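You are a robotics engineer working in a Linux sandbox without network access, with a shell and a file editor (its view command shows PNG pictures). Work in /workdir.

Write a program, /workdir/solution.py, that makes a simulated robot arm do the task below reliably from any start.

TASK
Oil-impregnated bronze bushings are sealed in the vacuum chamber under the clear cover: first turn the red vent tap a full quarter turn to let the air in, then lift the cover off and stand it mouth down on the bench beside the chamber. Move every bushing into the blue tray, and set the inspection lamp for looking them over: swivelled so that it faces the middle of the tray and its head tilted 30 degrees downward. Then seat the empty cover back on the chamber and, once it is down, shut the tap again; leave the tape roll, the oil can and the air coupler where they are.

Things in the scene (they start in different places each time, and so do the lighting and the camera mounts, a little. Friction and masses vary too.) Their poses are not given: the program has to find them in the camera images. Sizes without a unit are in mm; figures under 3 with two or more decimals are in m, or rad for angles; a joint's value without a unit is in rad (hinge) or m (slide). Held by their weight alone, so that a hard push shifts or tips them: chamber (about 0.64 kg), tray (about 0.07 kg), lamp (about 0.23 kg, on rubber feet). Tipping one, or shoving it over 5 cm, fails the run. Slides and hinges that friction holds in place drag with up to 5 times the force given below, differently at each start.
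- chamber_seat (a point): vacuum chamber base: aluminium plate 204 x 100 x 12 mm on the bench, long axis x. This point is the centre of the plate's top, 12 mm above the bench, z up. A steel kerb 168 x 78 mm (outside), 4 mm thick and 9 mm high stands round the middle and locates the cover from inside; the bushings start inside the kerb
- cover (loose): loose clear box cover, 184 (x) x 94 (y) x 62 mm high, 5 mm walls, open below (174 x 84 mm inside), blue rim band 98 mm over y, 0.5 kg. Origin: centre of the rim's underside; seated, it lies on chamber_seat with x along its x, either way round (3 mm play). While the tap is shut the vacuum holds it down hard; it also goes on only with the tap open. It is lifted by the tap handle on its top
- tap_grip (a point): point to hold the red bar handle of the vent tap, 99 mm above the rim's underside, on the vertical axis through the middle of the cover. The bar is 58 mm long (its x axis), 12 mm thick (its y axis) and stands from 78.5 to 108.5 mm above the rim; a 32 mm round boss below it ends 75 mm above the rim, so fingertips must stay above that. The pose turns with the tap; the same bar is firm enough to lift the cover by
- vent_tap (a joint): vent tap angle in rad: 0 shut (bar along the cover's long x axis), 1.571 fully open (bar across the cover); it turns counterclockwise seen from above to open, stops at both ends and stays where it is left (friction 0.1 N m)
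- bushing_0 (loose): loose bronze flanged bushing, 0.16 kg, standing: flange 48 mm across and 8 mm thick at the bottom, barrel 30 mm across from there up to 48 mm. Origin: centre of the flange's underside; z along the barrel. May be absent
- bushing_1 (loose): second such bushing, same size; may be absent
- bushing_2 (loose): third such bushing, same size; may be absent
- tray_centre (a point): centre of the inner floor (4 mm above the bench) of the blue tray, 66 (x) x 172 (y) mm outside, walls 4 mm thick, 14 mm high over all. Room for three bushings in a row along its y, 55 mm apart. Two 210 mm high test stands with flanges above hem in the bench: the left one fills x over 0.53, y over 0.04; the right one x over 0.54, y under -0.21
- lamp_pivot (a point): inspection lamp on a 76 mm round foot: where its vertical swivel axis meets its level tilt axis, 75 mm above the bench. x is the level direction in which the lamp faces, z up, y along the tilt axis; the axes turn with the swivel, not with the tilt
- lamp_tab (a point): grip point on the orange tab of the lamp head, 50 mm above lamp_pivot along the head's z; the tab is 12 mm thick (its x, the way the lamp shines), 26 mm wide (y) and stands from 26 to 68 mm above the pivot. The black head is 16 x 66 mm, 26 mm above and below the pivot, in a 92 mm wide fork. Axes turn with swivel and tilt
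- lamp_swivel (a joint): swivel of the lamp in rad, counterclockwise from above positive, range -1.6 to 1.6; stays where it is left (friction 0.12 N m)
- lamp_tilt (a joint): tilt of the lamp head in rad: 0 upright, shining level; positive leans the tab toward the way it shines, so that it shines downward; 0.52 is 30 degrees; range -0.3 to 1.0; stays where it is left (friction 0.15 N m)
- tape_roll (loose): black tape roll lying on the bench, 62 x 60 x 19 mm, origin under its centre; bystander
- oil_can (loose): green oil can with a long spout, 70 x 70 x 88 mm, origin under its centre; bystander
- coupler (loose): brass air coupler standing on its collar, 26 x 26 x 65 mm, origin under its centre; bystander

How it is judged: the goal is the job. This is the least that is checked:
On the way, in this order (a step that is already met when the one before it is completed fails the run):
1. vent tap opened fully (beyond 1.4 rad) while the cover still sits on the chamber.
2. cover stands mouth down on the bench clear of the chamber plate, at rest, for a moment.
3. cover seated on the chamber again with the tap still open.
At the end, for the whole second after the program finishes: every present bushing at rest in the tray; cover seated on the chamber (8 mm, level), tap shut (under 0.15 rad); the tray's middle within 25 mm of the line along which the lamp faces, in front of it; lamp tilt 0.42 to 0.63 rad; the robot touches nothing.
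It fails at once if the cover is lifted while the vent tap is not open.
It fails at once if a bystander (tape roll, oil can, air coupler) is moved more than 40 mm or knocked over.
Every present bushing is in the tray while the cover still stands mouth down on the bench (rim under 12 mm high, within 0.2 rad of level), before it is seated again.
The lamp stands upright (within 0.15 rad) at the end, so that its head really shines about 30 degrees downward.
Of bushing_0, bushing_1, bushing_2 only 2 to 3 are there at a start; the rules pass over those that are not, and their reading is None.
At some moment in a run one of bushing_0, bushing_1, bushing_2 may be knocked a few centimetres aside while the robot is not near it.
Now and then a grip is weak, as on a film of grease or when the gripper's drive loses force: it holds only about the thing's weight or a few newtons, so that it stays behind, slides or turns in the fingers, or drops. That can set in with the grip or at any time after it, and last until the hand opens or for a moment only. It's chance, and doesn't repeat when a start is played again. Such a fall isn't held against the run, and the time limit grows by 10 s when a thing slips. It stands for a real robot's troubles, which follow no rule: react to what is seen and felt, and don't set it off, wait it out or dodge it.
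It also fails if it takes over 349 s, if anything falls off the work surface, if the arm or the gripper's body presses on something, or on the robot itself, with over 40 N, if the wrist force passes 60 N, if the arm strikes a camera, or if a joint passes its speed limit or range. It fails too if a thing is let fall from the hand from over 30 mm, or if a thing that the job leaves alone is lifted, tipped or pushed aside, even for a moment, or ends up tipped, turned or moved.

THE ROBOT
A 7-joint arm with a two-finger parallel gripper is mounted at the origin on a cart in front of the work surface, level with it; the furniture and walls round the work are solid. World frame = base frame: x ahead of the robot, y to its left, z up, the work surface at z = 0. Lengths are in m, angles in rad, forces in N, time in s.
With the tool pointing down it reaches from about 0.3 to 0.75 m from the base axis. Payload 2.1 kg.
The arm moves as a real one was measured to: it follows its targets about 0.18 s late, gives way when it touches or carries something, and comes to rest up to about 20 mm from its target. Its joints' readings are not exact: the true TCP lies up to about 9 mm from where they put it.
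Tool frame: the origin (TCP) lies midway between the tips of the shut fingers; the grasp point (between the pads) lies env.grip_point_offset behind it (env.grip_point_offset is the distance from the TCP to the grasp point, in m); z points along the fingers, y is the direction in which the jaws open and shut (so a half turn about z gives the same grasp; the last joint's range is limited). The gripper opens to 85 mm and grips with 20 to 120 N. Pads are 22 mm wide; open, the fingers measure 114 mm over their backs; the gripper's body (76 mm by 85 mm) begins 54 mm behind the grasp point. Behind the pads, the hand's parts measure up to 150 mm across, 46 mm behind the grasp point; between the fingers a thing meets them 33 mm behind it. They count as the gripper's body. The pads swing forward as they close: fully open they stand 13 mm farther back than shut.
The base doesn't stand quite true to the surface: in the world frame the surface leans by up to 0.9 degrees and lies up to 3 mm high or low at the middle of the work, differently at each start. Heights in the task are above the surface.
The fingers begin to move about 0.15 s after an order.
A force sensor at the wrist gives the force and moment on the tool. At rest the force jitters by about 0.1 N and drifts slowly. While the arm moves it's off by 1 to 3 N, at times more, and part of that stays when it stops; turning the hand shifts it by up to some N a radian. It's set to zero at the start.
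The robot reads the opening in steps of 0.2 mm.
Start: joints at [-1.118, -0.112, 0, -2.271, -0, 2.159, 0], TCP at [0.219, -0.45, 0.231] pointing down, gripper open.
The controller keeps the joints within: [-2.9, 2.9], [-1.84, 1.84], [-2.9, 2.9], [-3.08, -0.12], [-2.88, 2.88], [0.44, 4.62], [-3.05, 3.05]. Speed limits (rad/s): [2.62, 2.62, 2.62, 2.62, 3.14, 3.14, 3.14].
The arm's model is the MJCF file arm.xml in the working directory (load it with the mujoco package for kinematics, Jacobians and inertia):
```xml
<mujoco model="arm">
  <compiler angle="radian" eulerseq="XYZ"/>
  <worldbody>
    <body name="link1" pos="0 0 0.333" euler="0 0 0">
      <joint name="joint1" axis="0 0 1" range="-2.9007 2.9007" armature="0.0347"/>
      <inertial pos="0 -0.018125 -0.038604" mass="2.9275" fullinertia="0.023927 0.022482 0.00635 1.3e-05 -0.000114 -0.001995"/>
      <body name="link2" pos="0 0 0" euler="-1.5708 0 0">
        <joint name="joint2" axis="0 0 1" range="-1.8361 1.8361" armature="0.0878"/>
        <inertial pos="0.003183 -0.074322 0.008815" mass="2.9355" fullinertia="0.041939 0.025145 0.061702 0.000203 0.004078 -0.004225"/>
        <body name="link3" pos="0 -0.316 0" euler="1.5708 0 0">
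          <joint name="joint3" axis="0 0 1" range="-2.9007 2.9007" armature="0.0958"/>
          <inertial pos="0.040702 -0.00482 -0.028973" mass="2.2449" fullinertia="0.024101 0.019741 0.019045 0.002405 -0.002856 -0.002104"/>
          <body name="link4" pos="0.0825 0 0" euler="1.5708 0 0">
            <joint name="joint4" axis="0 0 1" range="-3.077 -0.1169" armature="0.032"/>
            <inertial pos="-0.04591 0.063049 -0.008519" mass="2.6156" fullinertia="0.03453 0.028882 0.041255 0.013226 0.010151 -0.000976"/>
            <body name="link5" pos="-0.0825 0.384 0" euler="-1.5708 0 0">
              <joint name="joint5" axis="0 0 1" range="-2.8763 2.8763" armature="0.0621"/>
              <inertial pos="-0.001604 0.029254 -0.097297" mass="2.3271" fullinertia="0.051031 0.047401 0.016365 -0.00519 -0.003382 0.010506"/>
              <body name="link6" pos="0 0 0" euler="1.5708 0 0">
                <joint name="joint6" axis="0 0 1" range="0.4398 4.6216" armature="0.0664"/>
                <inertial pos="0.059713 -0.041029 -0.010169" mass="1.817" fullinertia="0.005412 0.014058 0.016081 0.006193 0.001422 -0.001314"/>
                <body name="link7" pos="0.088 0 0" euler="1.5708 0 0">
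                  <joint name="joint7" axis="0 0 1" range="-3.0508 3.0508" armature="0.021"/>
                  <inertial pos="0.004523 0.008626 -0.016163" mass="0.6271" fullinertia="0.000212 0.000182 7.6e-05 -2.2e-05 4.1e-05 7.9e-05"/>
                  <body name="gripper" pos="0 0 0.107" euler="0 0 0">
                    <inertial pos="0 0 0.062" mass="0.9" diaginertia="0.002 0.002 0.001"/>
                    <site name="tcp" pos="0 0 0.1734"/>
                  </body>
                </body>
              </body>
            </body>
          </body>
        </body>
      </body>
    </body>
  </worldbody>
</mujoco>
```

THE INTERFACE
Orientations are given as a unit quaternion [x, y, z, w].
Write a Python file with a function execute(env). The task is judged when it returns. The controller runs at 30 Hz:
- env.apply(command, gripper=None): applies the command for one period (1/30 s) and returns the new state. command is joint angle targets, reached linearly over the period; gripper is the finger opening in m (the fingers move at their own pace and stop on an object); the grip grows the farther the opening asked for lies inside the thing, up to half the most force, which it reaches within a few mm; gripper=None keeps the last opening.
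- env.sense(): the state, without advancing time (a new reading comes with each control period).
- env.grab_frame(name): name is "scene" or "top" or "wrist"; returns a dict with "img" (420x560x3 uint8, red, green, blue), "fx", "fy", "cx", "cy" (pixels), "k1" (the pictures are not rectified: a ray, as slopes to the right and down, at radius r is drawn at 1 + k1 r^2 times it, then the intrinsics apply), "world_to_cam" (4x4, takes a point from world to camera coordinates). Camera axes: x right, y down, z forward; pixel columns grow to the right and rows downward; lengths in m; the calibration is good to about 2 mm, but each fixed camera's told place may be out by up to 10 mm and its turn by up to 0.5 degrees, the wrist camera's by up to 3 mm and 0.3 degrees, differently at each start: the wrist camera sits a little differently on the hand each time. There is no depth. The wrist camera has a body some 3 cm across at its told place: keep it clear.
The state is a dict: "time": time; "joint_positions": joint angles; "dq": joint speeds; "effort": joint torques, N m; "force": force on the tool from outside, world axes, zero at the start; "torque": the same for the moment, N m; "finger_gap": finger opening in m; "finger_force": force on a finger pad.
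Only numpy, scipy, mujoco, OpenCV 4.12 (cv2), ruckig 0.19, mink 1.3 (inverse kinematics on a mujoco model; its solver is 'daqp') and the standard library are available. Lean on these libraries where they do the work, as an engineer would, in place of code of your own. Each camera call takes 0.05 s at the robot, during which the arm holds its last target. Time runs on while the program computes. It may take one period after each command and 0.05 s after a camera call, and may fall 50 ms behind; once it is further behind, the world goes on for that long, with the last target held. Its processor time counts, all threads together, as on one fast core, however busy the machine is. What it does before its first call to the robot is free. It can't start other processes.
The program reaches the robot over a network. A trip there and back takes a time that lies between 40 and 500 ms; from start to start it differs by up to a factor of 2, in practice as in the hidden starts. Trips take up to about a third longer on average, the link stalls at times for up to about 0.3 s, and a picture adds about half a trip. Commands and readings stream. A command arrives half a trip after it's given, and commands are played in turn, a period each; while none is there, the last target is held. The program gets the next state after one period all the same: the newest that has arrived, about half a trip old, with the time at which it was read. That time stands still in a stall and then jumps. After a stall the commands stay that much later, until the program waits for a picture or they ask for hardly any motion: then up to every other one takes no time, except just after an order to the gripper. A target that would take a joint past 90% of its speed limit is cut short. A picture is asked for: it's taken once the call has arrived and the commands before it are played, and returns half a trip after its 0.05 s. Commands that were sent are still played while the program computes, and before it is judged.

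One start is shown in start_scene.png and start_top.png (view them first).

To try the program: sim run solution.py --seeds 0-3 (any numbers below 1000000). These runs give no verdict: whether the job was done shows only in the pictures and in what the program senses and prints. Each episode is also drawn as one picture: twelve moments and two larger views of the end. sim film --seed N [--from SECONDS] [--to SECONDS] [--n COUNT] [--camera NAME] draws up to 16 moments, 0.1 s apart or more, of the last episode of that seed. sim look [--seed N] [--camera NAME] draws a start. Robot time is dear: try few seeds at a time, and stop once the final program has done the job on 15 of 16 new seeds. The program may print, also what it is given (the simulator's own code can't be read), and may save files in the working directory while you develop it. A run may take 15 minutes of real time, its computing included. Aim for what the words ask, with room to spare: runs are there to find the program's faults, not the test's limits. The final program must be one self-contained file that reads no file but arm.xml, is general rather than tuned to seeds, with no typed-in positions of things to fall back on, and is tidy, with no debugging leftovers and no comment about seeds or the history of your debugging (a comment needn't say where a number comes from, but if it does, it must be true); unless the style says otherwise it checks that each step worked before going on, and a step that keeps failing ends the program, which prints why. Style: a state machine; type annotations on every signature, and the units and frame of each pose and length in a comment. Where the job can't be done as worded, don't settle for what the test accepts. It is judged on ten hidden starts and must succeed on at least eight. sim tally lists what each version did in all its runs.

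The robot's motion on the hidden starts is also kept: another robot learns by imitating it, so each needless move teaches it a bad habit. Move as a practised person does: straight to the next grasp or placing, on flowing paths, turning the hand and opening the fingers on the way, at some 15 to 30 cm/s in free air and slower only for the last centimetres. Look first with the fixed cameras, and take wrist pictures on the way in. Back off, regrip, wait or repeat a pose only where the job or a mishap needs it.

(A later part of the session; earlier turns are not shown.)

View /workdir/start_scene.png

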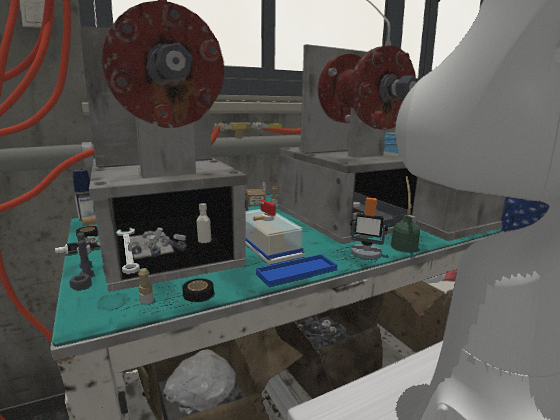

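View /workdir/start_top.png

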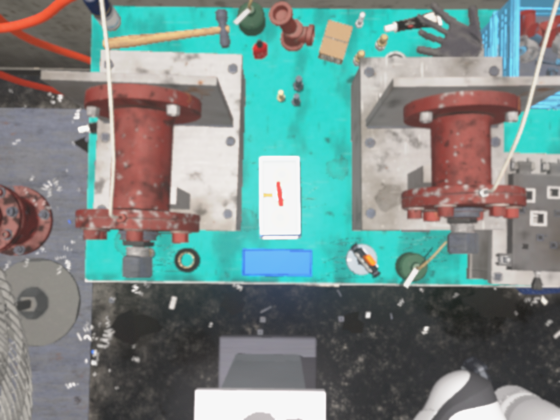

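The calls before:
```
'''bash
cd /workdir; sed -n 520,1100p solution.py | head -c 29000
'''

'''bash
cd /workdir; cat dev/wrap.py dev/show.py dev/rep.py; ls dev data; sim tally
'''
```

```text
    tip_row = view.rectified(placed([np.array([-0.009, 0.0, 0.0])], view.hand)[0])[1]
    edges = edges[np.abs(edges[:, 1] - tip_row - 10) < 28]
    pad = np.vstack([box(0.0184, 0.0074, 0.0, 0.001), box(0.021, 0.0074, 0.020, 0.035)])
    pads = [pad + [0, side * (view.gap + 0.0074) / 2 + 0.0003, 0] for side in (-1, 1)]
    outline = Outline(view, edges, lambda shift: placed([p - shift for p in pads], view.hand))
    shift, (count,) = fit([outline], np.zeros(3), [0.002] * 3, (20, 10, 4, 2))
    return shift if count > 35 and np.abs(shift).max() < 0.005 else None


@dataclass
class Cover:
    pose: Array  # of the rim's centre
    tap: float  # rad from shut


def fit_cover(view: View, guess: Cover, plate: Array | None,
              tilt_spread: float) -> tuple[Cover, int]:
    """The cover and how many edge points bear it out; `plate` None means seated on the plate."""
    def body(p: Array) -> Solids:
        return placed(COVER, p[:6]) + placed(PLATE, p[:6] if plate is None else plate)

    def bar(p: Array) -> Solids:
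        return placed(placed(BAR, make_pose(yaw=p[6])), p[:6])

    outlines = [Outline(view, view.against_bench, body), Outline(view, view.edges(view.red), bar)]
    found, (on_body, on_bar) = fit(outlines, np.r_[guess.pose, guess.tap],
                                   [0.02, 0.02, 0.01, 0.1, tilt_spread, tilt_spread, 0.2],
                                   (24, 8, 2.5))
    return Cover(found[:6], found[6]), on_body + on_bar if on_bar > 12 else 0


def fit_level(view: View, edges: Array, solids: Solids, guess: Array, spread: float,
              others: Solids = ()) -> Array | None:
    """Pose of a level thing within about `spread` (m) of `guess`, or None if it isn't seen."""
    outline = Outline(view, edges, lambda p: [*placed(solids, p), *others])
    gates = (30, 10, 3) if spread > 0.005 else (10, 4, 2)
    found, (count,) = fit([outline], guess[:4], [spread, spread, spread / 2, spread * 5], gates)
    return make_pose(*found) if count > 60 else None


def fit_lamp(view: View, guess: Array) -> Array | None:
    """Pose of the lamp's head: at the pivot, yaw the way it faces, pitch its tilt."""
    def body(p: Array) -> Solids:
        return placed(LAMP_FRAME, p[:4]) + placed(LAMP_HEAD + LAMP_TAB, p)

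    outlines = [Outline(view, view.against_bench, body),
                Outline(view, view.edges(view.orange), lambda p: placed(LAMP_TAB, p))]
    found, (on_body, on_tab) = fit(outlines, guess[:5], [0.02, 0.02, 0.002, 0.3, 0.15],
                                   (25, 10, 3))
    return make_pose(*found) if on_body > 80 and on_tab > 30 else None


def fit_bushing(view: View, guess: Array, z_spread: float, tilt_spread: float,
                gates: Sequence[float] = (14, 5, 2)) -> tuple[Array, float]:
    """Pose of a bushing near `guess`, and the share of the edges round it that it explains."""
    def pose(p: Array) -> Array:
        return compose(guess + make_pose(*p[:3]), make_pose(pitch=p[3], roll=p[4]))

    def near(edges: Array, pose: Array) -> Array:
        return edges[view.misfit(edges, placed(BUSHING, pose))[0] < 1.5 * gates[0]]

    edges = near(view.bronze_edges, guess)
    outlines = [Outline(view, edges, lambda p: placed(BUSHING, pose(p)))]
    if tilt_of(guess) < LYING:
        outlines.append(Outline(view, edges * [1, 1, -1, -1], lambda p: placed(BORE, pose(p))))
    found, counts = fit(outlines, np.zeros(5), [0.01, 0.01, z_spread, tilt_spread, tilt_spread], gates)
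    around = len(view.matching(edges, placed(BUSHING, pose(found)), 8.0))
    return pose(found), counts[0] / max(around, 40)


def standing_bushings(view: View, support: Callable[[Array], Array]) -> list[Array]:
    """Poses of the bushings that stand in full view; `support` gives the z (m) under x, y."""
    x, y = np.meshgrid(np.arange(0.40, 0.80, 0.004), np.arange(-0.22, 0.12, 0.004))
    spots = np.c_[x.ravel(), y.ravel()]
    spots = np.c_[spots, support(spots)]
    bronze = view.bronze & ~view.hidden

    def share(mask: Array, samples: Array) -> Array:
        """For each spot, the share of the samples (m, bushing frame) that fall on the mask."""
        pixels = view.pixels(spots[:, None] + samples).astype(np.float32)
        return cv2.remap(mask.astype(np.float32), pixels, None, cv2.INTER_LINEAR).mean(axis=1)

    spots = spots[share(bronze, ring(0.019, 0.008, 3)) > 0.3]
    if not len(spots):
        return []
    samples = np.vstack([ring(0.021, 0.008, 12), ring(0.0125, BUSHING_HEIGHT, 8)])
    score = share(bronze, samples) / np.maximum(share(~view.hidden, samples), 0.7)
    found = []
    while score.max() > 0.75 and len(found) < 3:
        spot = spots[score.argmax()]
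        score[np.hypot(*(spots[:, :2] - spot[:2]).T) < 0.04] = 0
        pose, quality = fit_bushing(view, make_pose(*spot), 0.0015, 0.1)
        if quality > 0.85 and tilt_of(pose) < 0.1:
            found.append(pose)
    return found


def upset_bushings(view: View, support: Callable[[Array], Array], known: Solids) -> list[Array]:
    """Poses of bushings that lean or lie, in the bronze patches that `known` doesn't explain."""
    covered = cv2.dilate(view.silhouette(known).astype(np.uint8), np.ones((7, 7), np.uint8))
    found = []
    for patch in view.blobs(view.bronze & ~view.hidden & (covered == 0), 0.03, 900)[:2]:
        middle = patch.mean(axis=0)
        if not within_reach(middle):
            continue
        middle[2] = support(middle[None, :2])[0] + 0.024
        guesses = [compose(make_pose(*middle, yaw, tilt), make_pose(z=-0.019))
                   for tilt, count in ((0.3, 4), (1.75, 10))
                   for yaw in np.arange(count) * 2 * np.pi / count]

        def overlap(pose: Array) -> float:
            drawn = view.silhouette(placed(BUSHING, pose)) & ~view.hidden
            return float((2.0 * view.bronze[drawn] - 1).sum())

        rough = sorted((fit_bushing(view, g, 0.006, 0.3, (20,))[0] for g in guesses), key=overlap)
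        pose, quality = max((fit_bushing(view, g, 0.006, 0.3, (10, 4, 2)) for g in rough[-4:]),
                            key=lambda result: result[1])
        if quality > 0.6:
            found.append(pose)
    return found


# ----------------------------------------------------------------------------------- clearance

@dataclass
class Block:
    """An upright obstacle with rounded corners that stands on the bench."""
    pose: Array  # of its middle
    half: tuple[float, float]  # m along its x and y, without the rounding
    top: float  # m, world z
    radius: float = 0.0  # m

    def distance(self, points: Array) -> Array:
        """Signed distance (m) of world points."""
        def joined(a: Array, b: Array) -> Array:
            return np.hypot(np.maximum(a, 0), np.maximum(b, 0)) + np.minimum(np.maximum(a, b), 0)

        beyond = np.abs((points - self.pose[:3]) @ rotation(self.pose[3]))[:, :2] - self.half
        return joined(joined(*beyond.T) - self.radius, points[:, 2] - self.top)


STANDS = [Block(make_pose(STAND_FRONT + 0.2, edge + side * 0.2), (0.2, 0.2), STAND_TOP)
          for edge, side in ((LEFT_STAND, 1), (RIGHT_STAND, -1))]
WRIST_CAMERA = np.array([[-0.067, -0.015, 0.143]])  # m, hand frame
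WRIST = np.array([[0.0, 0.0, 0.28]])  # m, hand frame
WRIST_LANE = (-0.22, 0.012)  # m, world y of the wrist between the stands' flanges
LAST_LINK = np.vstack([ring(0.045, 0.173, 8), [[0.082, -0.035, 0.176], [0.065, -0.065, 0.176],
                                                [0.035, -0.082, 0.176]]])  # m, hand frame
ROOM = 0.007  # m of clearance that is enough


def clearance(hands: Sequence[Array], opening: float, blocks: Sequence[Block],
              carried: Solids = ()) -> float:
    """Least distance (m) from the blocks of the hand, at any of its poses, and what it carries.

    `carried` is given in the hand frame.
    """
    inner, knuckle = opening / 2, 0.061 + 0.14 * opening
    profile = [(0.011, inner, 0.0), (0.011, inner + 0.008, 0.0), (0.014, inner + 0.017, 0.02),
               (0.017, inner + 0.02, 0.045), (0.013, knuckle, 0.075), (0.013, knuckle, 0.095),
               (0.032, 0.035, 0.075)]  # m, hand frame: half thickness, half width, height
    gripper = np.array([[a * x, b * y, z] for x, y, z in profile
                        for a in (-1, 0, 1) for b in (-1, 1)])
    parts = [np.vstack([gripper, LAST_LINK, *carried]), WRIST_CAMERA, WRIST]
    points, cameras, wrists = (np.vstack(p) for p in zip(*(placed(parts, h) for h in hands)))
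    lane = wrists[wrists[:, 0] > STAND_FRONT, 1]
    return min(*(b.distance(points).min() for b in blocks),
               *(b.distance(cameras).min() - 0.016 for b in blocks),
               *(lane - WRIST_LANE[0]), *(WRIST_LANE[1] - lane))


def roomiest(choices: Sequence[Any], room: Callable[[Any], float], enough: float = ROOM) -> Any:
    """The first choice whose `room` is `enough` (m), or else the first with about the most."""
    rooms = []
    for choice in choices:
        rooms.append(room(choice))
        if rooms[-1] >= enough:
            return choice
    return next(c for c, r in zip(choices, rooms) if r >= max(rooms) - 0.0005)


# ----------------------------------------------------------------------------------------- job

TAP_OPEN = np.pi / 2  # rad
LAMP_TILT = np.radians(30)  # rad
NARROW, WIDE = 0.028, 0.044  # m: openings for the bar and the tab, and for a barrel
BAR_GRIP, TAB_GRIP, BARREL_GRIP = 0.088, 0.036, 0.020  # m: TCP above rim, pivot, flange's underside
COVER_WEIGHT, BUSHING_WEIGHT = 4.9, 1.57  # N
BUSHING_YAW = 0.6  # rad, world: hand yaw that keeps clear of both the row and the left stand
TRIES = 5


class State(Enum):
    SURVEY = auto()
    GRIP_TAP = auto()
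    OPEN_TAP = auto()
    PARK_COVER = auto()
    FIND_BUSHINGS = auto()
    PICK_BUSHING = auto()
    PLACE_BUSHING = auto()
    SET_LAMP = auto()
    INSPECT = auto()
    SEAT_COVER = auto()
    SHUT_TAP = auto()
    WITHDRAW = auto()
    DONE = auto()


class Setback(Exception):
    """A step didn't work; the job goes on from `resume`."""

    def __init__(self, reason: str, resume: State) -> None:
        super().__init__(reason)
        self.resume = resume


class Job:
    """The state machine: each state is the method of the same name and returns the next."""

    plate: Array  # pose of chamber_seat
    cover: Cover
    tray: Array  # pose of the tray's underside
    lamp: Array  # pose of the head, as in `fit_lamp`
    held: Array  # pose of the gripped thing, hand frame

    def __init__(self, env: Any) -> None:
        self.env, self.arm = env, Arm(env, mujoco.MjModel.from_xml_path("arm.xml"))
        self.camera_shift: Array | None = None  # m, hand frame
        self.bushings: list[Array] = []  # poses, as last seen or put
        self.bushing_count = 0
        self.cover_moved = False  # it has left its first place on the plate
        self.cover_astray = False  # it may have fallen, and lie any way
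        self.closing_up = False  # only the cover and the tap are left to do

    def run(self) -> None:
        state, setbacks = State.SURVEY, Counter()
        while state is not State.DONE:
            try:
                state = getattr(self, state.name.lower())()
            except Setback as setback:
                setbacks[state] += 1
                print(f"{self.arm.state['time']:.1f} s, {state.name}: {setback}")
                if setbacks[state] >= TRIES:
                    print(f"Giving up: {state.name} failed {TRIES} times.")
                    return
                state = setback.resume
        print(f"Done: {self.bushing_count} bushings in the tray, lamp set, chamber shut.")

    # Looking

    def look(self) -> View:
        """A wrist picture, its camera pose corrected by the arm's and the mount's calibration."""
        arm, frame = self.arm, self.env.grab_frame("wrist")
        arm.state = self.env.sense()
        told_hand = to_matrix(arm.hand_at(arm.state["joint_positions"]))
        mount = np.linalg.inv(frame["world_to_cam"] @ told_hand)  # camera to hand frame
        if self.camera_shift is None and arm.gap > 0.02:
            self.camera_shift = camera_shift(
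                View(frame, to_matrix(arm.hand) @ mount, arm.hand, arm.gap))
        if self.camera_shift is not None:
            mount[:3, 3] += self.camera_shift
        return View(frame, to_matrix(arm.hand) @ mount, arm.hand, arm.gap)

    def support(self, spots: Array) -> Array:
        """World z (m) of what a thing would stand on at each world x, y (m)."""
        def on(pose: Array, half: tuple[float, float]) -> Array:
            local = (spots - pose[:2]) @ rotation(pose[3])[:2, :2]
            return np.all(np.abs(local) < half, axis=1)

        return np.select([on(self.plate, (0.102, 0.05)), on(self.tray, (0.033, 0.086))],
                         [self.plate[2], self.tray[2] + TRAY_FLOOR], self.plate[2] - PLATE_TOP)

    def see_tray(self, view: View, spread: float) -> None:
        tray = fit_level(view, view.edges(view.blue, view.bench), TRAY, self.tray, spread)
        self.tray = self.tray if tray is None else tray

    def see_plate(self, view: View) -> None:
        plate = fit_level(view, view.against_bench, PLATE, self.plate, 0.004,
                          placed(COVER, self.cover.pose))
        self.plate = self.plate if plate is None else plate

    def see_cover(self, view: View, guesses: Sequence[Cover], tilt_spread: float) -> None:
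        """Fit the cover from each guess and keep the best."""
        plate = self.plate if self.cover_moved else None
        cover, count = max((fit_cover(view, guess, plate, tilt_spread) for guess in guesses),
                           key=lambda result: result[1])
        if count < 100:
            self.cover_astray = self.cover_moved
            self.arm.release(NARROW)
            raise Setback("the cover can't be made out", State.GRIP_TAP)
        self.cover = cover
        if not self.cover_moved:
            self.plate = make_pose(*cover.pose[:4])

    def find_cover(self, view: View) -> None:
        """Find the cover by its red bar, wherever it lies in the picture."""
        bench = self.plate[2] - PLATE_TOP
        lies = [(self.cover.pose[2], 0.0)]  # world z (m) of the rim's centre, and roll (rad)
        if self.cover_astray:
            lies = [(bench, 0.0), (bench + 0.01, 0.2), (bench + 0.02, -0.1),
                    (bench + 0.03, 0.55), (bench + 0.05, 0.0)]
        guesses = []
        for z, roll in lies:
            lean = rotation(self.plate[3], 0.0, roll) @ [0, 0, 0.098]  # m, rim to the bar's middle
            bars = [rectangle(b)[0] for b in view.blobs(view.red, z + lean[2], 300)]
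            bars = [bar for bar in bars if within_reach(bar)]
            if not bars:
                raise Setback("the tap isn't in the wrist picture", State.GRIP_TAP)
            tap = wrap(bars[0][3] - self.plate[3] - TAP_OPEN / 2, np.pi) + TAP_OPEN / 2
            guesses.append(Cover(make_pose(*(bars[0][:3] - lean), self.plate[3], 0.0, roll), tap))
        self.see_cover(view, guesses, 0.2 if self.cover_astray else 0.008)
        self.cover_astray = False

    def see_bushings(self, view: View) -> None:
        """Replace what is known of the bushings by what the picture shows, where it can."""
        def out_of_sight(pose: Array) -> bool:
            pixels = view.pixels(np.vstack(placed(BUSHING, pose)))
            return bool(np.any((pixels < 0) | (pixels > (559, 262))))

        def remembered() -> list[Array]:
            return [old for old in self.bushings
                    if out_of_sight(old) and all(apart(old, new) > 0.04 for new in seen)]

        seen = standing_bushings(view, self.support)
        if len(seen + remembered()) < (self.bushing_count or 3):
            known = [*placed(LAMP_TAB, self.lamp), *placed(FITTINGS, self.cover.pose),
                     *(solid for b in seen + remembered() for solid in placed(BUSHING, b))]
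            seen += upset_bushings(view, self.support, known)
        self.bushings = seen + remembered()
        self.bushing_count = min(max(self.bushing_count, len(seen)), 3)

    # What the job has come to

    def in_tray(self, bushing: Array) -> bool:
        """Whether the bushing stands or lies on the tray's floor, not propped on its wall."""
        local = relative(self.tray, bushing)
        if tilt_of(local) > LYING:
            x, y, z = compose(local, make_pose(z=0.024))[:3]
            return abs(x) < 0.012 and abs(y) < 0.066 and z < TRAY_FLOOR + 0.025
        return abs(local[0]) < 0.008 and abs(local[1]) < 0.061 and tilt_of(local) < 0.1

    def seated(self) -> bool:
        local = relative(self.plate, self.cover.pose)
        return np.abs(local[:2]).max() < 0.006 and local[2] < 0.003 and tilt_of(local) < 0.045

    def parked(self) -> bool:
        local = relative(self.plate, self.cover.pose)
        return local[1] < -0.101 and local[2] < 0.005 - PLATE_TOP and tilt_of(local) < 0.07

    def facing_for_tray(self) -> float:
        """World yaw (rad) from the lamp to the tray's middle."""
        return float(np.arctan2(*(self.tray - self.lamp)[1::-1]))

    def lamp_is_right(self) -> bool:
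        miss = abs(wrap(self.lamp[3] - self.facing_for_tray())) * apart(self.lamp, self.tray)  # m
        return miss < 0.012 and abs(self.lamp[4] - LAMP_TILT) < 0.055

    # Planning

    def blocks(self, but: Array | None = None) -> list[Block]:
        """What the hand must keep clear of, leaving out the bushing `but`."""
        cover, lamp = self.cover.pose, self.lamp
        return [*STANDS, Block(cover, (0.092, 0.047), cover[2] + 0.062),
                Block(cover, (0.016, 0.045), cover[2] + 0.078),
                Block(cover, (0.006, 0.029), cover[2] + 0.109),
                Block(lamp, (0.010, 0.046), lamp[2] + 0.026),
                Block(compose(lamp, make_pose(z=0.05)), (0.012, 0.013), lamp[2] + 0.068),
                *(Block(compose(b, make_pose(z=0.024)), (0, 0), b[2] + BUSHING_HEIGHT,
                        0.015 + 0.015 * np.sin(tilt_of(b))) for b in self.bushings if b is not but)]

    def usual_lean(self) -> float:
        """How far (rad) the hand leans along the tap's bar.

        It is enough for the camera to clear the right stand where the cover is parked, and little
        enough for the forearm to clear the left one at the chamber.
        """
        return float(np.clip(0.09 + (LEFT_STAND - self.plate[1] - 0.075) / 0.25, 0.06, 0.18))

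    def bar_grip(self) -> Array:
        """Hand pose on the tap's bar, leaning more than usual only if the cover lies askew."""
        bar = compose(self.cover.pose, make_pose(yaw=self.cover.tap))
        pads = make_pose(z=BAR_GRIP + 0.01)  # bar frame
        grips = [compose(bar, compose(pads + make_pose(pitch=lean), make_pose(z=-0.01)))
                 for lean in self.usual_lean() + np.arange(0, 0.8, 0.05)]
        if tilt_of(bar) < 0.07:
            return grips[0]
        return roomiest(grips, lambda hand: clearance([hand], NARROW, STANDS))

    def parking(self) -> Array:
        """Cover pose on the bench between the chamber and the right stand."""
        spot = compose(self.plate, make_pose(y=-0.113, z=-PLATE_TOP))
        return make_pose(spot[0], max(spot[1], RIGHT_STAND + 0.054), spot[2], self.plate[3] * 0.7)

    def barrel_grip(self, bushing: Array) -> tuple[Array, float]:
        """Upright hand pose on a bushing's barrel with room round it, and the opening (m)."""
        axis, tilt = rotation(*bushing[3:])[:, 2], tilt_of(bushing)
        along = wrap(np.arctan2(axis[1], axis[0]) - BUSHING_YAW / 2, np.pi) + BUSHING_YAW / 2
        spot = bushing[:3] + 0.03 * axis - (0.03 - BARREL_GRIP) * UP  # m, world
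        if tilt > LYING:
            spot[2] = max(spot[2], self.support(spot[None, :2])[0] + 0.008)
            return make_pose(*spot, along), WIDE
        opening, blocks = WIDE + 0.02 * np.sin(tilt), self.blocks(bushing)
        return roomiest([make_pose(*spot, yaw) for yaw in self.yaws_near(BUSHING_YAW)],
                        lambda hand: clearance([hand], opening, blocks)), opening

    @staticmethod
    def yaws_near(yaw: float) -> list[float]:
        """The hand yaws (rad, world) that the wrist allows, the nearest to `yaw` first."""
        return sorted(np.arange(-0.8, 2.0, 0.1), key=lambda other: abs(other - yaw))

    def slots(self) -> list[Array]:
        """Bushing poses on the tray's floor in the order of filling, the ends first."""
        places = (0.053, -0.053, 0.0) if self.bushing_count > 2 else (0.038, -0.038)  # m, tray y
        return [compose(self.tray, make_pose(y=y, z=TRAY_FLOOR)) for y in places]

    def free_slot(self) -> tuple[Array, float]:
        """The first slot with room, shifted a little off its neighbours, and that room (m)."""
        def room(spot: Array) -> float:
            return min([0.005, *(apart(spot, compose(b, make_pose(z=0.02))) - FLANGE_WIDTH
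                                 for b in self.bushings)])

        spots = [max((compose(slot, make_pose(y=y)) for y in (0.0, 0.001, -0.001, 0.002, -0.002)),
                     key=room) for slot in self.slots()]
        best = max(spots, key=lambda spot: min(room(spot), 0.002))
        return best, room(best)

    def next_bushing(self) -> Array | None:
        """The nearest bushing that isn't in the tray, or one in it that takes up two slots."""
        waiting = [b for b in self.bushings if not self.in_tray(b)]
        settled = [b for b in self.bushings if self.in_tray(b)]
        outside = all(apart(b, slot) > FLANGE_WIDTH for b in waiting for slot in self.slots())
        if waiting and settled and outside and self.free_slot()[1] < 0.0:
            return max(settled, key=lambda b: min(apart(b, slot) for slot in self.slots()))
        return min(waiting, key=lambda b: b[0], default=None)

    def hand_to_set(self, held: Array, slot: Array, yaw: float) -> Array:
        """Upright hand pose at `yaw` that puts a bushing, `held` in the hand frame, in a slot."""
        hand = make_pose(yaw=yaw)
        bushing = compose(hand, held)
        middle = compose(bushing, make_pose(z=0.022 if tilt_of(bushing) > LYING else 0.0))
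        lowest = np.vstack(placed(BUSHING, bushing))[:, 2].min()
        return hand + make_pose(*(slot[:3] - [middle[0], middle[1], lowest]))

    def lane(self, hand: Array) -> Array:
        """The hand pose moved, if it is near the stands, toward the middle of the gap between them."""
        if hand[0] < STAND_FRONT - 0.04:
            return hand
        return make_pose(hand[0], np.clip(hand[1], RIGHT_STAND + 0.1, LEFT_STAND - 0.088), *hand[2:])

    def go_to(self, goal: Array, height: float, opening: float) -> None:
        """Rise to the world z `height` (m) and take the plainest clear way to the hand pose `goal`.

        The fingers take the new `opening` (m) on the way, once the hand has risen.
        """
        arm, start, blocks = self.arm, self.arm.target, self.blocks()
        widest = max(opening, arm.opening or opening)
        routes = []
        for z in (height, height + 0.035, STAND_TOP + 0.025):
            top = raised(start, max(z - start[2], 0.0))
            rise = [Leg(top)] if z > start[2] + 0.005 else []
            mouth = self.lane(make_pose(STAND_FRONT - 0.02, *(top + goal)[1:] / 2))
            routes += [[*rise, Leg(goal)], [*rise, Leg(mouth, blend=0.04), Leg(goal)]]
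        routes.append([*rise, Leg(raised(goal, max(z - goal[2], 0.001))), Leg(goal)])

        def under_way(path: Array) -> int:
            return int(np.argmax(np.linalg.norm(path[:, :3] - start[:3], axis=1) > 0.045))

        def room(legs: list[Leg]) -> float:
            path = timed_path(start, legs)
            return clearance(path[under_way(path)::2], widest, blocks)

        path = timed_path(start, roomiest(routes, room, 2 * ROOM))
        arm.follow(path[:under_way(path)])
        arm.opening = opening
        arm.follow(path[under_way(path):])

    def turn(self, start: Array, end: Array, speed: float, width: float) -> bool:
        """Turn a gripped thing `width` (m) thick from the pose `start` to `end` at `speed` (rad/s).

        Breaks off and returns False if the thing pries the fingers apart or leaves them.
        """
        arm, grip = self.arm, relative(start, self.arm.target)
        path = timed_path(start, [Leg(end, TURN_RADIUS * speed)])
        return arm.follow(np.array([compose(pose, grip) for pose in path]),
                          lambda: abs(arm.gap - width) > 0.004)

    # States

    def survey(self) -> State:
        """Find the tap, the tray and the lamp roughly, from above."""
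        frame = self.env.grab_frame("top")
        view = View(frame, np.linalg.inv(frame["world_to_cam"]))

        def find(name: str, mask: Array, z: float, size: tuple[float, float]) -> Array:
            """Pose of the largest patch that is about `size` (m, long by short) at the height z."""
            for points in view.blobs(mask, z, 20):
                pose, sides = rectangle(points)
                if within_reach(pose) and np.abs(sides - size).max() < 0.01 + 0.15 * size[0]:
                    return pose
            raise Setback(f"the {name} isn't in the top picture", State.SURVEY)

        pale = (view.light > 150) & ~view.bench & ~view.blue
        lid = find("cover", pale, PLATE_TOP + 0.062, (0.184, 0.094))
        bar = find("tap", view.red & view.silhouette(placed([box(0.1, 0.1, 0.0, 0.05)], lid)),
                   PLATE_TOP + 0.105, (0.058, 0.012))
        self.plate = make_pose(*bar[:2], PLATE_TOP, lid[3])
        self.cover = Cover(self.plate, bar[3] - lid[3])
        tray = find("tray", view.blue, TRAY_TOP, (0.172, 0.066))
        self.tray = make_pose(*tray[:2], 0.0, wrap(tray[3] + np.pi / 2, np.pi))
        away = ~view.silhouette(placed(COVER, self.plate))
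        tab = find("lamp", view.orange & away, PIVOT_HEIGHT + 0.055, (0.030, 0.016))[:3]
        dark = view.on_level((view.light < 130) & ~view.bench, PIVOT_HEIGHT)
        dark = dark[np.hypot(*(dark - tab)[:, :2].T) < 0.05, :2]
        if len(dark) < 20:
            raise Setback("the lamp's head isn't in the top picture", State.SURVEY)
        thin = np.linalg.eigh(np.cov(dark.T))[1][:, 0]
        self.lamp = make_pose(*tab[:2], PIVOT_HEIGHT)
        toward = self.facing_for_tray()
        self.lamp[3] = toward + wrap(np.arctan2(thin[1], thin[0]) - toward, np.pi)
        return State.GRIP_TAP

    def grip_tap(self) -> State:
        """Look at the cover on the way in and take hold of the tap's bar."""
        arm, (x, y) = self.arm, self.cover.pose[:2]
        hover = compose(make_pose(x, np.clip(y, RIGHT_STAND + 0.105, LEFT_STAND - 0.1),
                                  self.plate[2], self.plate[3] + self.cover.tap),
                        make_pose(0.012, 0.0, 0.2 if self.cover_astray else 0.17,
                                  pitch=self.usual_lean()))
        self.go_to(hover, 0.15, NARROW)
        view = self.look()
        self.find_cover(view)
        if self.cover_moved and self.parked():
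            self.see_plate(view)
            if not self.closing_up:
                return State.FIND_BUSHINGS
            if any(b[0] > self.plate[0] - 0.1 for b in standing_bushings(view, self.support)):
                self.closing_up = False
                raise Setback("a bushing is still in the chamber", State.FIND_BUSHINGS)

        grip = self.bar_grip()
        if not arm.grip(BAR_WIDTH, Leg(compose(grip, make_pose(z=0.04)), blend=0.015),
                        Leg(grip, BRISK)):
            arm.release(NARROW)
            raise Setback("no firm grip on the tap's bar", State.GRIP_TAP)
        self.held = relative(arm.hand, self.cover.pose)
        if self.closing_up and self.seated():
            return State.SHUT_TAP
        if self.cover.tap < TAP_OPEN - 0.08 and tilt_of(self.cover.pose) < 0.07:
            return State.OPEN_TAP
        return self.state_for_carrying()

    def state_for_carrying(self) -> State:
        """Where the gripped cover goes: one that hangs askew is first stood on the bench."""
        hand = compose(self.plate, inverse(self.held))
        level = abs(hand[4] - self.usual_lean()) < 0.06
        return State.SEAT_COVER if self.closing_up and level else State.PARK_COVER

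    def turn_tap(self, goal: float) -> None:
        """Turn the gripped tap onto its stop at `goal` (rad), bearing down on the cover."""
        arm = self.arm
        for _ in range(2):
            arm.push, arm.push_point = -8 * UP, np.zeros(3)
            start = make_pose(*self.cover.pose[:3], self.cover.pose[3] + self.cover.tap)
            angle = goal - self.cover.tap
            turned = self.turn(start, start + make_pose(yaw=angle + 0.025 * np.sign(angle)),
                               1.3, BAR_WIDTH)
            view = self.look() if turned else None
            arm.push = np.zeros(3)
            arm.give_in()
            self.cover.tap = arm.hand[3] - self.cover.pose[3]
            if view is None or abs(arm.gap - B
```

```text
import pickle,time,sys,traceback,numpy as np,types,os
S=types.ModuleType('sol'); sys.modules['sol']=S; exec(compile(open('solution.py').read(),'solution.py','exec'),S.__dict__)
np.set_printoptions(precision=4,suppress=True,linewidth=160)
def execute(env):
    L={'log':[],'pics':[],'ev':[]}; box={}
    class E:
        grip_point_offset=env.grip_point_offset
        def sense(s): return env.sense()
        def apply(s,u,g=None):
            st=env.apply(u,g); a=box['j'].arm; L['log'].append((u,a.joints.copy(),a.target.copy(),st,g,a.pushing.copy(),a.sliding.copy())); return st
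        def grab_frame(s,n):
            f=env.grab_frame(n); j=box['j']; import copy
            L['pics'].append(dict(f,name=n,i=len(L['log']),s=env.sense(),st=box.get('st'),shift=j.camera_shift,know=snap(j))); return f
    def snap(j):
        o={k:np.copy(getattr(j,k)) for k in('plate','tray','lamp','held') if hasattr(j,k)}
        if hasattr(j,'cover'): o['cover']=np.r_[j.cover.pose,j.cover.tap]
        o['b']=np.array(j.bushings); return o
    j=box['j']=S.Job(E())
    def deco(name,fn):
        def w():
            box['st']=name; L['ev'].append((name,len(L['log']),j.arm.state['time'],snap(j))); return fn()
        return w
    for st in S.State:
        n=st.name.lower()
        if hasattr(j,n): setattr(j,n,deco(n,getattr(j,n)))
    if os.path.exists('dev/inject.py'): exec(open('dev/inject.py').read(),dict(globals(),j=j,L=L,box=box))
    try: j.run()
    except Exception: print(traceback.format_exc())
    finally:
        L['end']=snap(j); fn='data/run_%d.pkl'%int(time.time()*1000); pickle.dump(L,open(fn,'wb')); print(fn,'shift',j.camera_shift)
from common import *
import sys,os; os.chdir('/workdir'); sys.path.insert(0,'/workdir'); import solution as S
def load(a):
    fs=sorted(glob.glob('/workdir/data/run_*')); return pickle.load(open(fs[int(a)] if len(a)<5 else [f for f in fs if a in f][0],'rb'))
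def job(f):
    class E:
        def sense(_): return f['s']
        def grab_frame(_,n): return f
    j=S.Job(E()); j.camera_shift=f['shift']; k=f['know']
    for n in('plate','tray','lamp','held'):
        if n in k: setattr(j,n,k[n].copy())
    if 'cover' in k: j.cover=S.Cover(k['cover'][:6].copy(),k['cover'][6])
    j.bushings=[b.copy() for b in k['b']]; return j
def draw(v,im,solids,col=(255,0,255),k=1):
    for s in solids:
        p=v.rectified(s); h=cv2.convexHull(p.astype(np.float32),returnPoints=False)[:,0]; s=s[np.r_[h,h[0]]]
        s=np.vstack([np.linspace(a,b,6) for a,b in zip(s[:-1],s[1:])])
        cv2.polylines(im,[(np.clip((v.pixels(s)+.5)*k-.5,-3e3,3e3)*16).astype(np.int32)],True,col,1,cv2.LINE_AA,4)
if __name__=='__main__':
    L=load(sys.argv[1]); log=L['log']; A=job(L['pics'][0]).arm
    for n,i,t,k in L['ev']: print('%5.1f %4d %s'%(t,i,n),end=' | ')
    print(); ims=[]
    P=L['pics']
    for n,f in enumerate(P):
        if f['name']!='wrist': continue
        j=job(f); v=j.look(); e=(v.hand-log[f['i']-1][2])*1e3
        print('%5.1f %-14s'%(f['s']['time'],f['st']),v.hand.round(3),'err',e.round(1),'F',f['s']['force'].round(1),'gap %.1f'%(v.gap*1e3))
        im=f['img'].copy(); cv2.putText(im,'%d %s %.1f'%(n,f['st'],f['s']['time']),(5,410),0,.6,(255,255,0),2); ims.append(im)
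    if '-k' in sys.argv:
        for n,i,t,k in L['ev']+[('end',0,0,L['end'])]: print(n,{a:np.round(b,4).tolist() for a,b in k.items()})
    save('a',tile([cv2.resize(i,None,fx=.85,fy=.85,interpolation=cv2.INTER_AREA) for i in ims],4))
    i=np.arange(len(log))/30; tg=np.array([l[2] for l in log]); h=np.array([A.hand_at(l[3]['joint_positions']+S.JOINT_OFFSET) for l in log])
    g=lambda k:np.array([l[3][k] for l in log])
    plot('p',[('xyz'[a],[(i,tg[:,a]),(i,h[:,a])]) for a in range(3)]+[('ang',[(i,tg[:,3:]),(i,h[:,3:])]),('F',[(i,g('force'))]),('T',[(i,g('torque'))]),('gap/ff',[(i,g('finger_gap')*1e3),(i,g('finger_force'))]),('speed',[(i[1:],np.linalg.norm(np.diff(tg[:,:3],axis=0),axis=1)*30)])],H=170,W=1900)
from show import *
def report(fn):
    L=pickle.load(open(fn,'rb')); log=L['log']; P=L['pics']; ev=L['ev']; A=job(P[0]).arm
    F=np.array([l[3]['force'] for l in log]); push=np.array([l[5] for l in log]); T=np.array([l[3]['torque'] for l in log])
    print(fn[-17:],' '.join('%s:%.0f/%.0f'%(e[0][:6],np.abs(F[e[1]+6:n[1]+6,2]).max(),np.hypot(*F[e[1]+6:n[1]+6,:2].T).max()) for e,n in zip(ev,ev[1:]+[(0,len(log))]) if n[1]>e[1]+6))
    err=np.array([(A.hand_at(f['s']['joint_positions']+S.JOINT_OFFSET)-log[f['i']-1][2])*1e3 for f in P[1:]])
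    print('   track rms',np.sqrt((err**2).mean(0)).round(1),'max',np.abs(err).max(0).round(1))
    H=[A.hand_at(l[3]['joint_positions']+S.JOINT_OFFSET) for l in log]; C=[S.clearance([h],l[3]['finger_gap'],S.STANDS) for h,l in zip(H,log)]; print('   stand clr',' '.join('%s:%.0f'%(e[0][:6],1e3*min(C[e[1]+6:n[1]+6])) for e,n in zip(ev,ev[1:]+[(0,len(log))]) if n[1]>e[1]+6))
    k=L['end']; rel=S.relative
    lamps=[e[3]['lamp'] for e in ev if e[0]=='inspect']
    print('   bush',[(rel(k['tray'],b)[:3]*1e3).round(1).tolist()+[round(S.tilt_of(b),2)] for b in k['b']],'cover',(rel(k['plate'],k['cover'][:6])*1e3).round(1),'tap %.3f'%k['cover'][6])
    l=k['lamp']; print('   lamp aim %.3f tilt %.3f'%(S.wrap(l[3]-np.arctan2(*(k['tray']-l)[1::-1])),l[4]),'moved',((l-lamps[0])[:3]*1e3).round(1) if lamps else '', 'tray',[e[3]['tray'][:2].round(4).tolist() for e in ev if e[0]=='place_bushing'][:1],k['tray'][:2],'plate',ev[2][3]['plate'][:4],k['plate'][:4])
for fn in sorted(glob.glob('/workdir/data/run_*'))[-int(sys.argv[1]):]: report(fn)
data:
old_tour.pkl
run_1799219911066.pkl
run_1799220963721.pkl
run_1799220999062.pkl
run_1799221011711.pkl
run_1799221157891.pkl
run_1799221233769.pkl
run_1799221234181.pkl
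run_1799221243027.pkl
run_1799221299147.pkl
run_1799221307957.pkl
start_1799218301319.pkl
start_1799218302273.pkl
start_1799218326604.pkl
start_1799218326875.pkl
start_1799218328704.pkl
start_1799218328947.pkl
start_1799218335226.pkl
start_1799218335740.pkl
start_1799218337739.pkl
start_1799218338044.pkl
start_1799218342870.pkl
start_1799218343663.pkl
start_1799218347278.pkl
start_1799218347454.pkl
start_1799218350884.pkl
start_1799218351611.pkl
sysid_1799218513288.pkl
sysid_1799218514232.pkl
sysid_1799218746518.pkl
sysid_1799218748044.pkl
tour_1799219272457.pkl
tour_1799219273157.pkl
tour_1799219274119.pkl
tour_1799219275578.pkl
tour_1799220129465.pkl
tour_1799220131568.pkl

dev:
cap.py
common.py
rep.py
show.py
sysid.py
t1.py
tour.py
tour2.py
v1.py
v10.py
v11.py
v12.py
v13.py
v14.py
v15.py
v16.py
v17.py
v18.py
v19.py
v2.py
v20.py
v21.py
v22.py
v23.py
v24.py
v3.py
v4.py
v5.py
v6.py
v7.py
v8.py
v9.py
vis.py
wrap.py
version 1, dev/cap.py: 16 runs, on seeds 0-15; peak wrist force 0 N, highest fall 0 mm, largest shift of a thing to be left alone 0 mm
version 2, dev/sysid.py: 4 runs, on seeds 0-1,4-5; peak wrist force 1 N, highest fall 0 mm, largest shift of a thing to be left alone 0 mm
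version 3, dev/tour.py: 1 runs, on seeds 0; peak wrist force 4 N, highest fall 0 mm, largest shift of a thing to be left alone 0 mm
version 4, dev/tour.py: 4 runs, on seeds 1-4; peak wrist force 2 N, highest fall 0 mm, largest shift of a thing to be left alone 0 mm
version 5, dev/wrap.py: 10 runs, on seeds 0-8; peak wrist force 40 N, highest fall 1 mm, largest shift of a thing to be left alone 0 mm
version 6, dev/tour2.py: 2 runs, on seeds 5-6; peak wrist force 3 N, highest fall 0 mm, largest shift of a thing to be left alone 0 mm
The program as it stands hasn't run.
```

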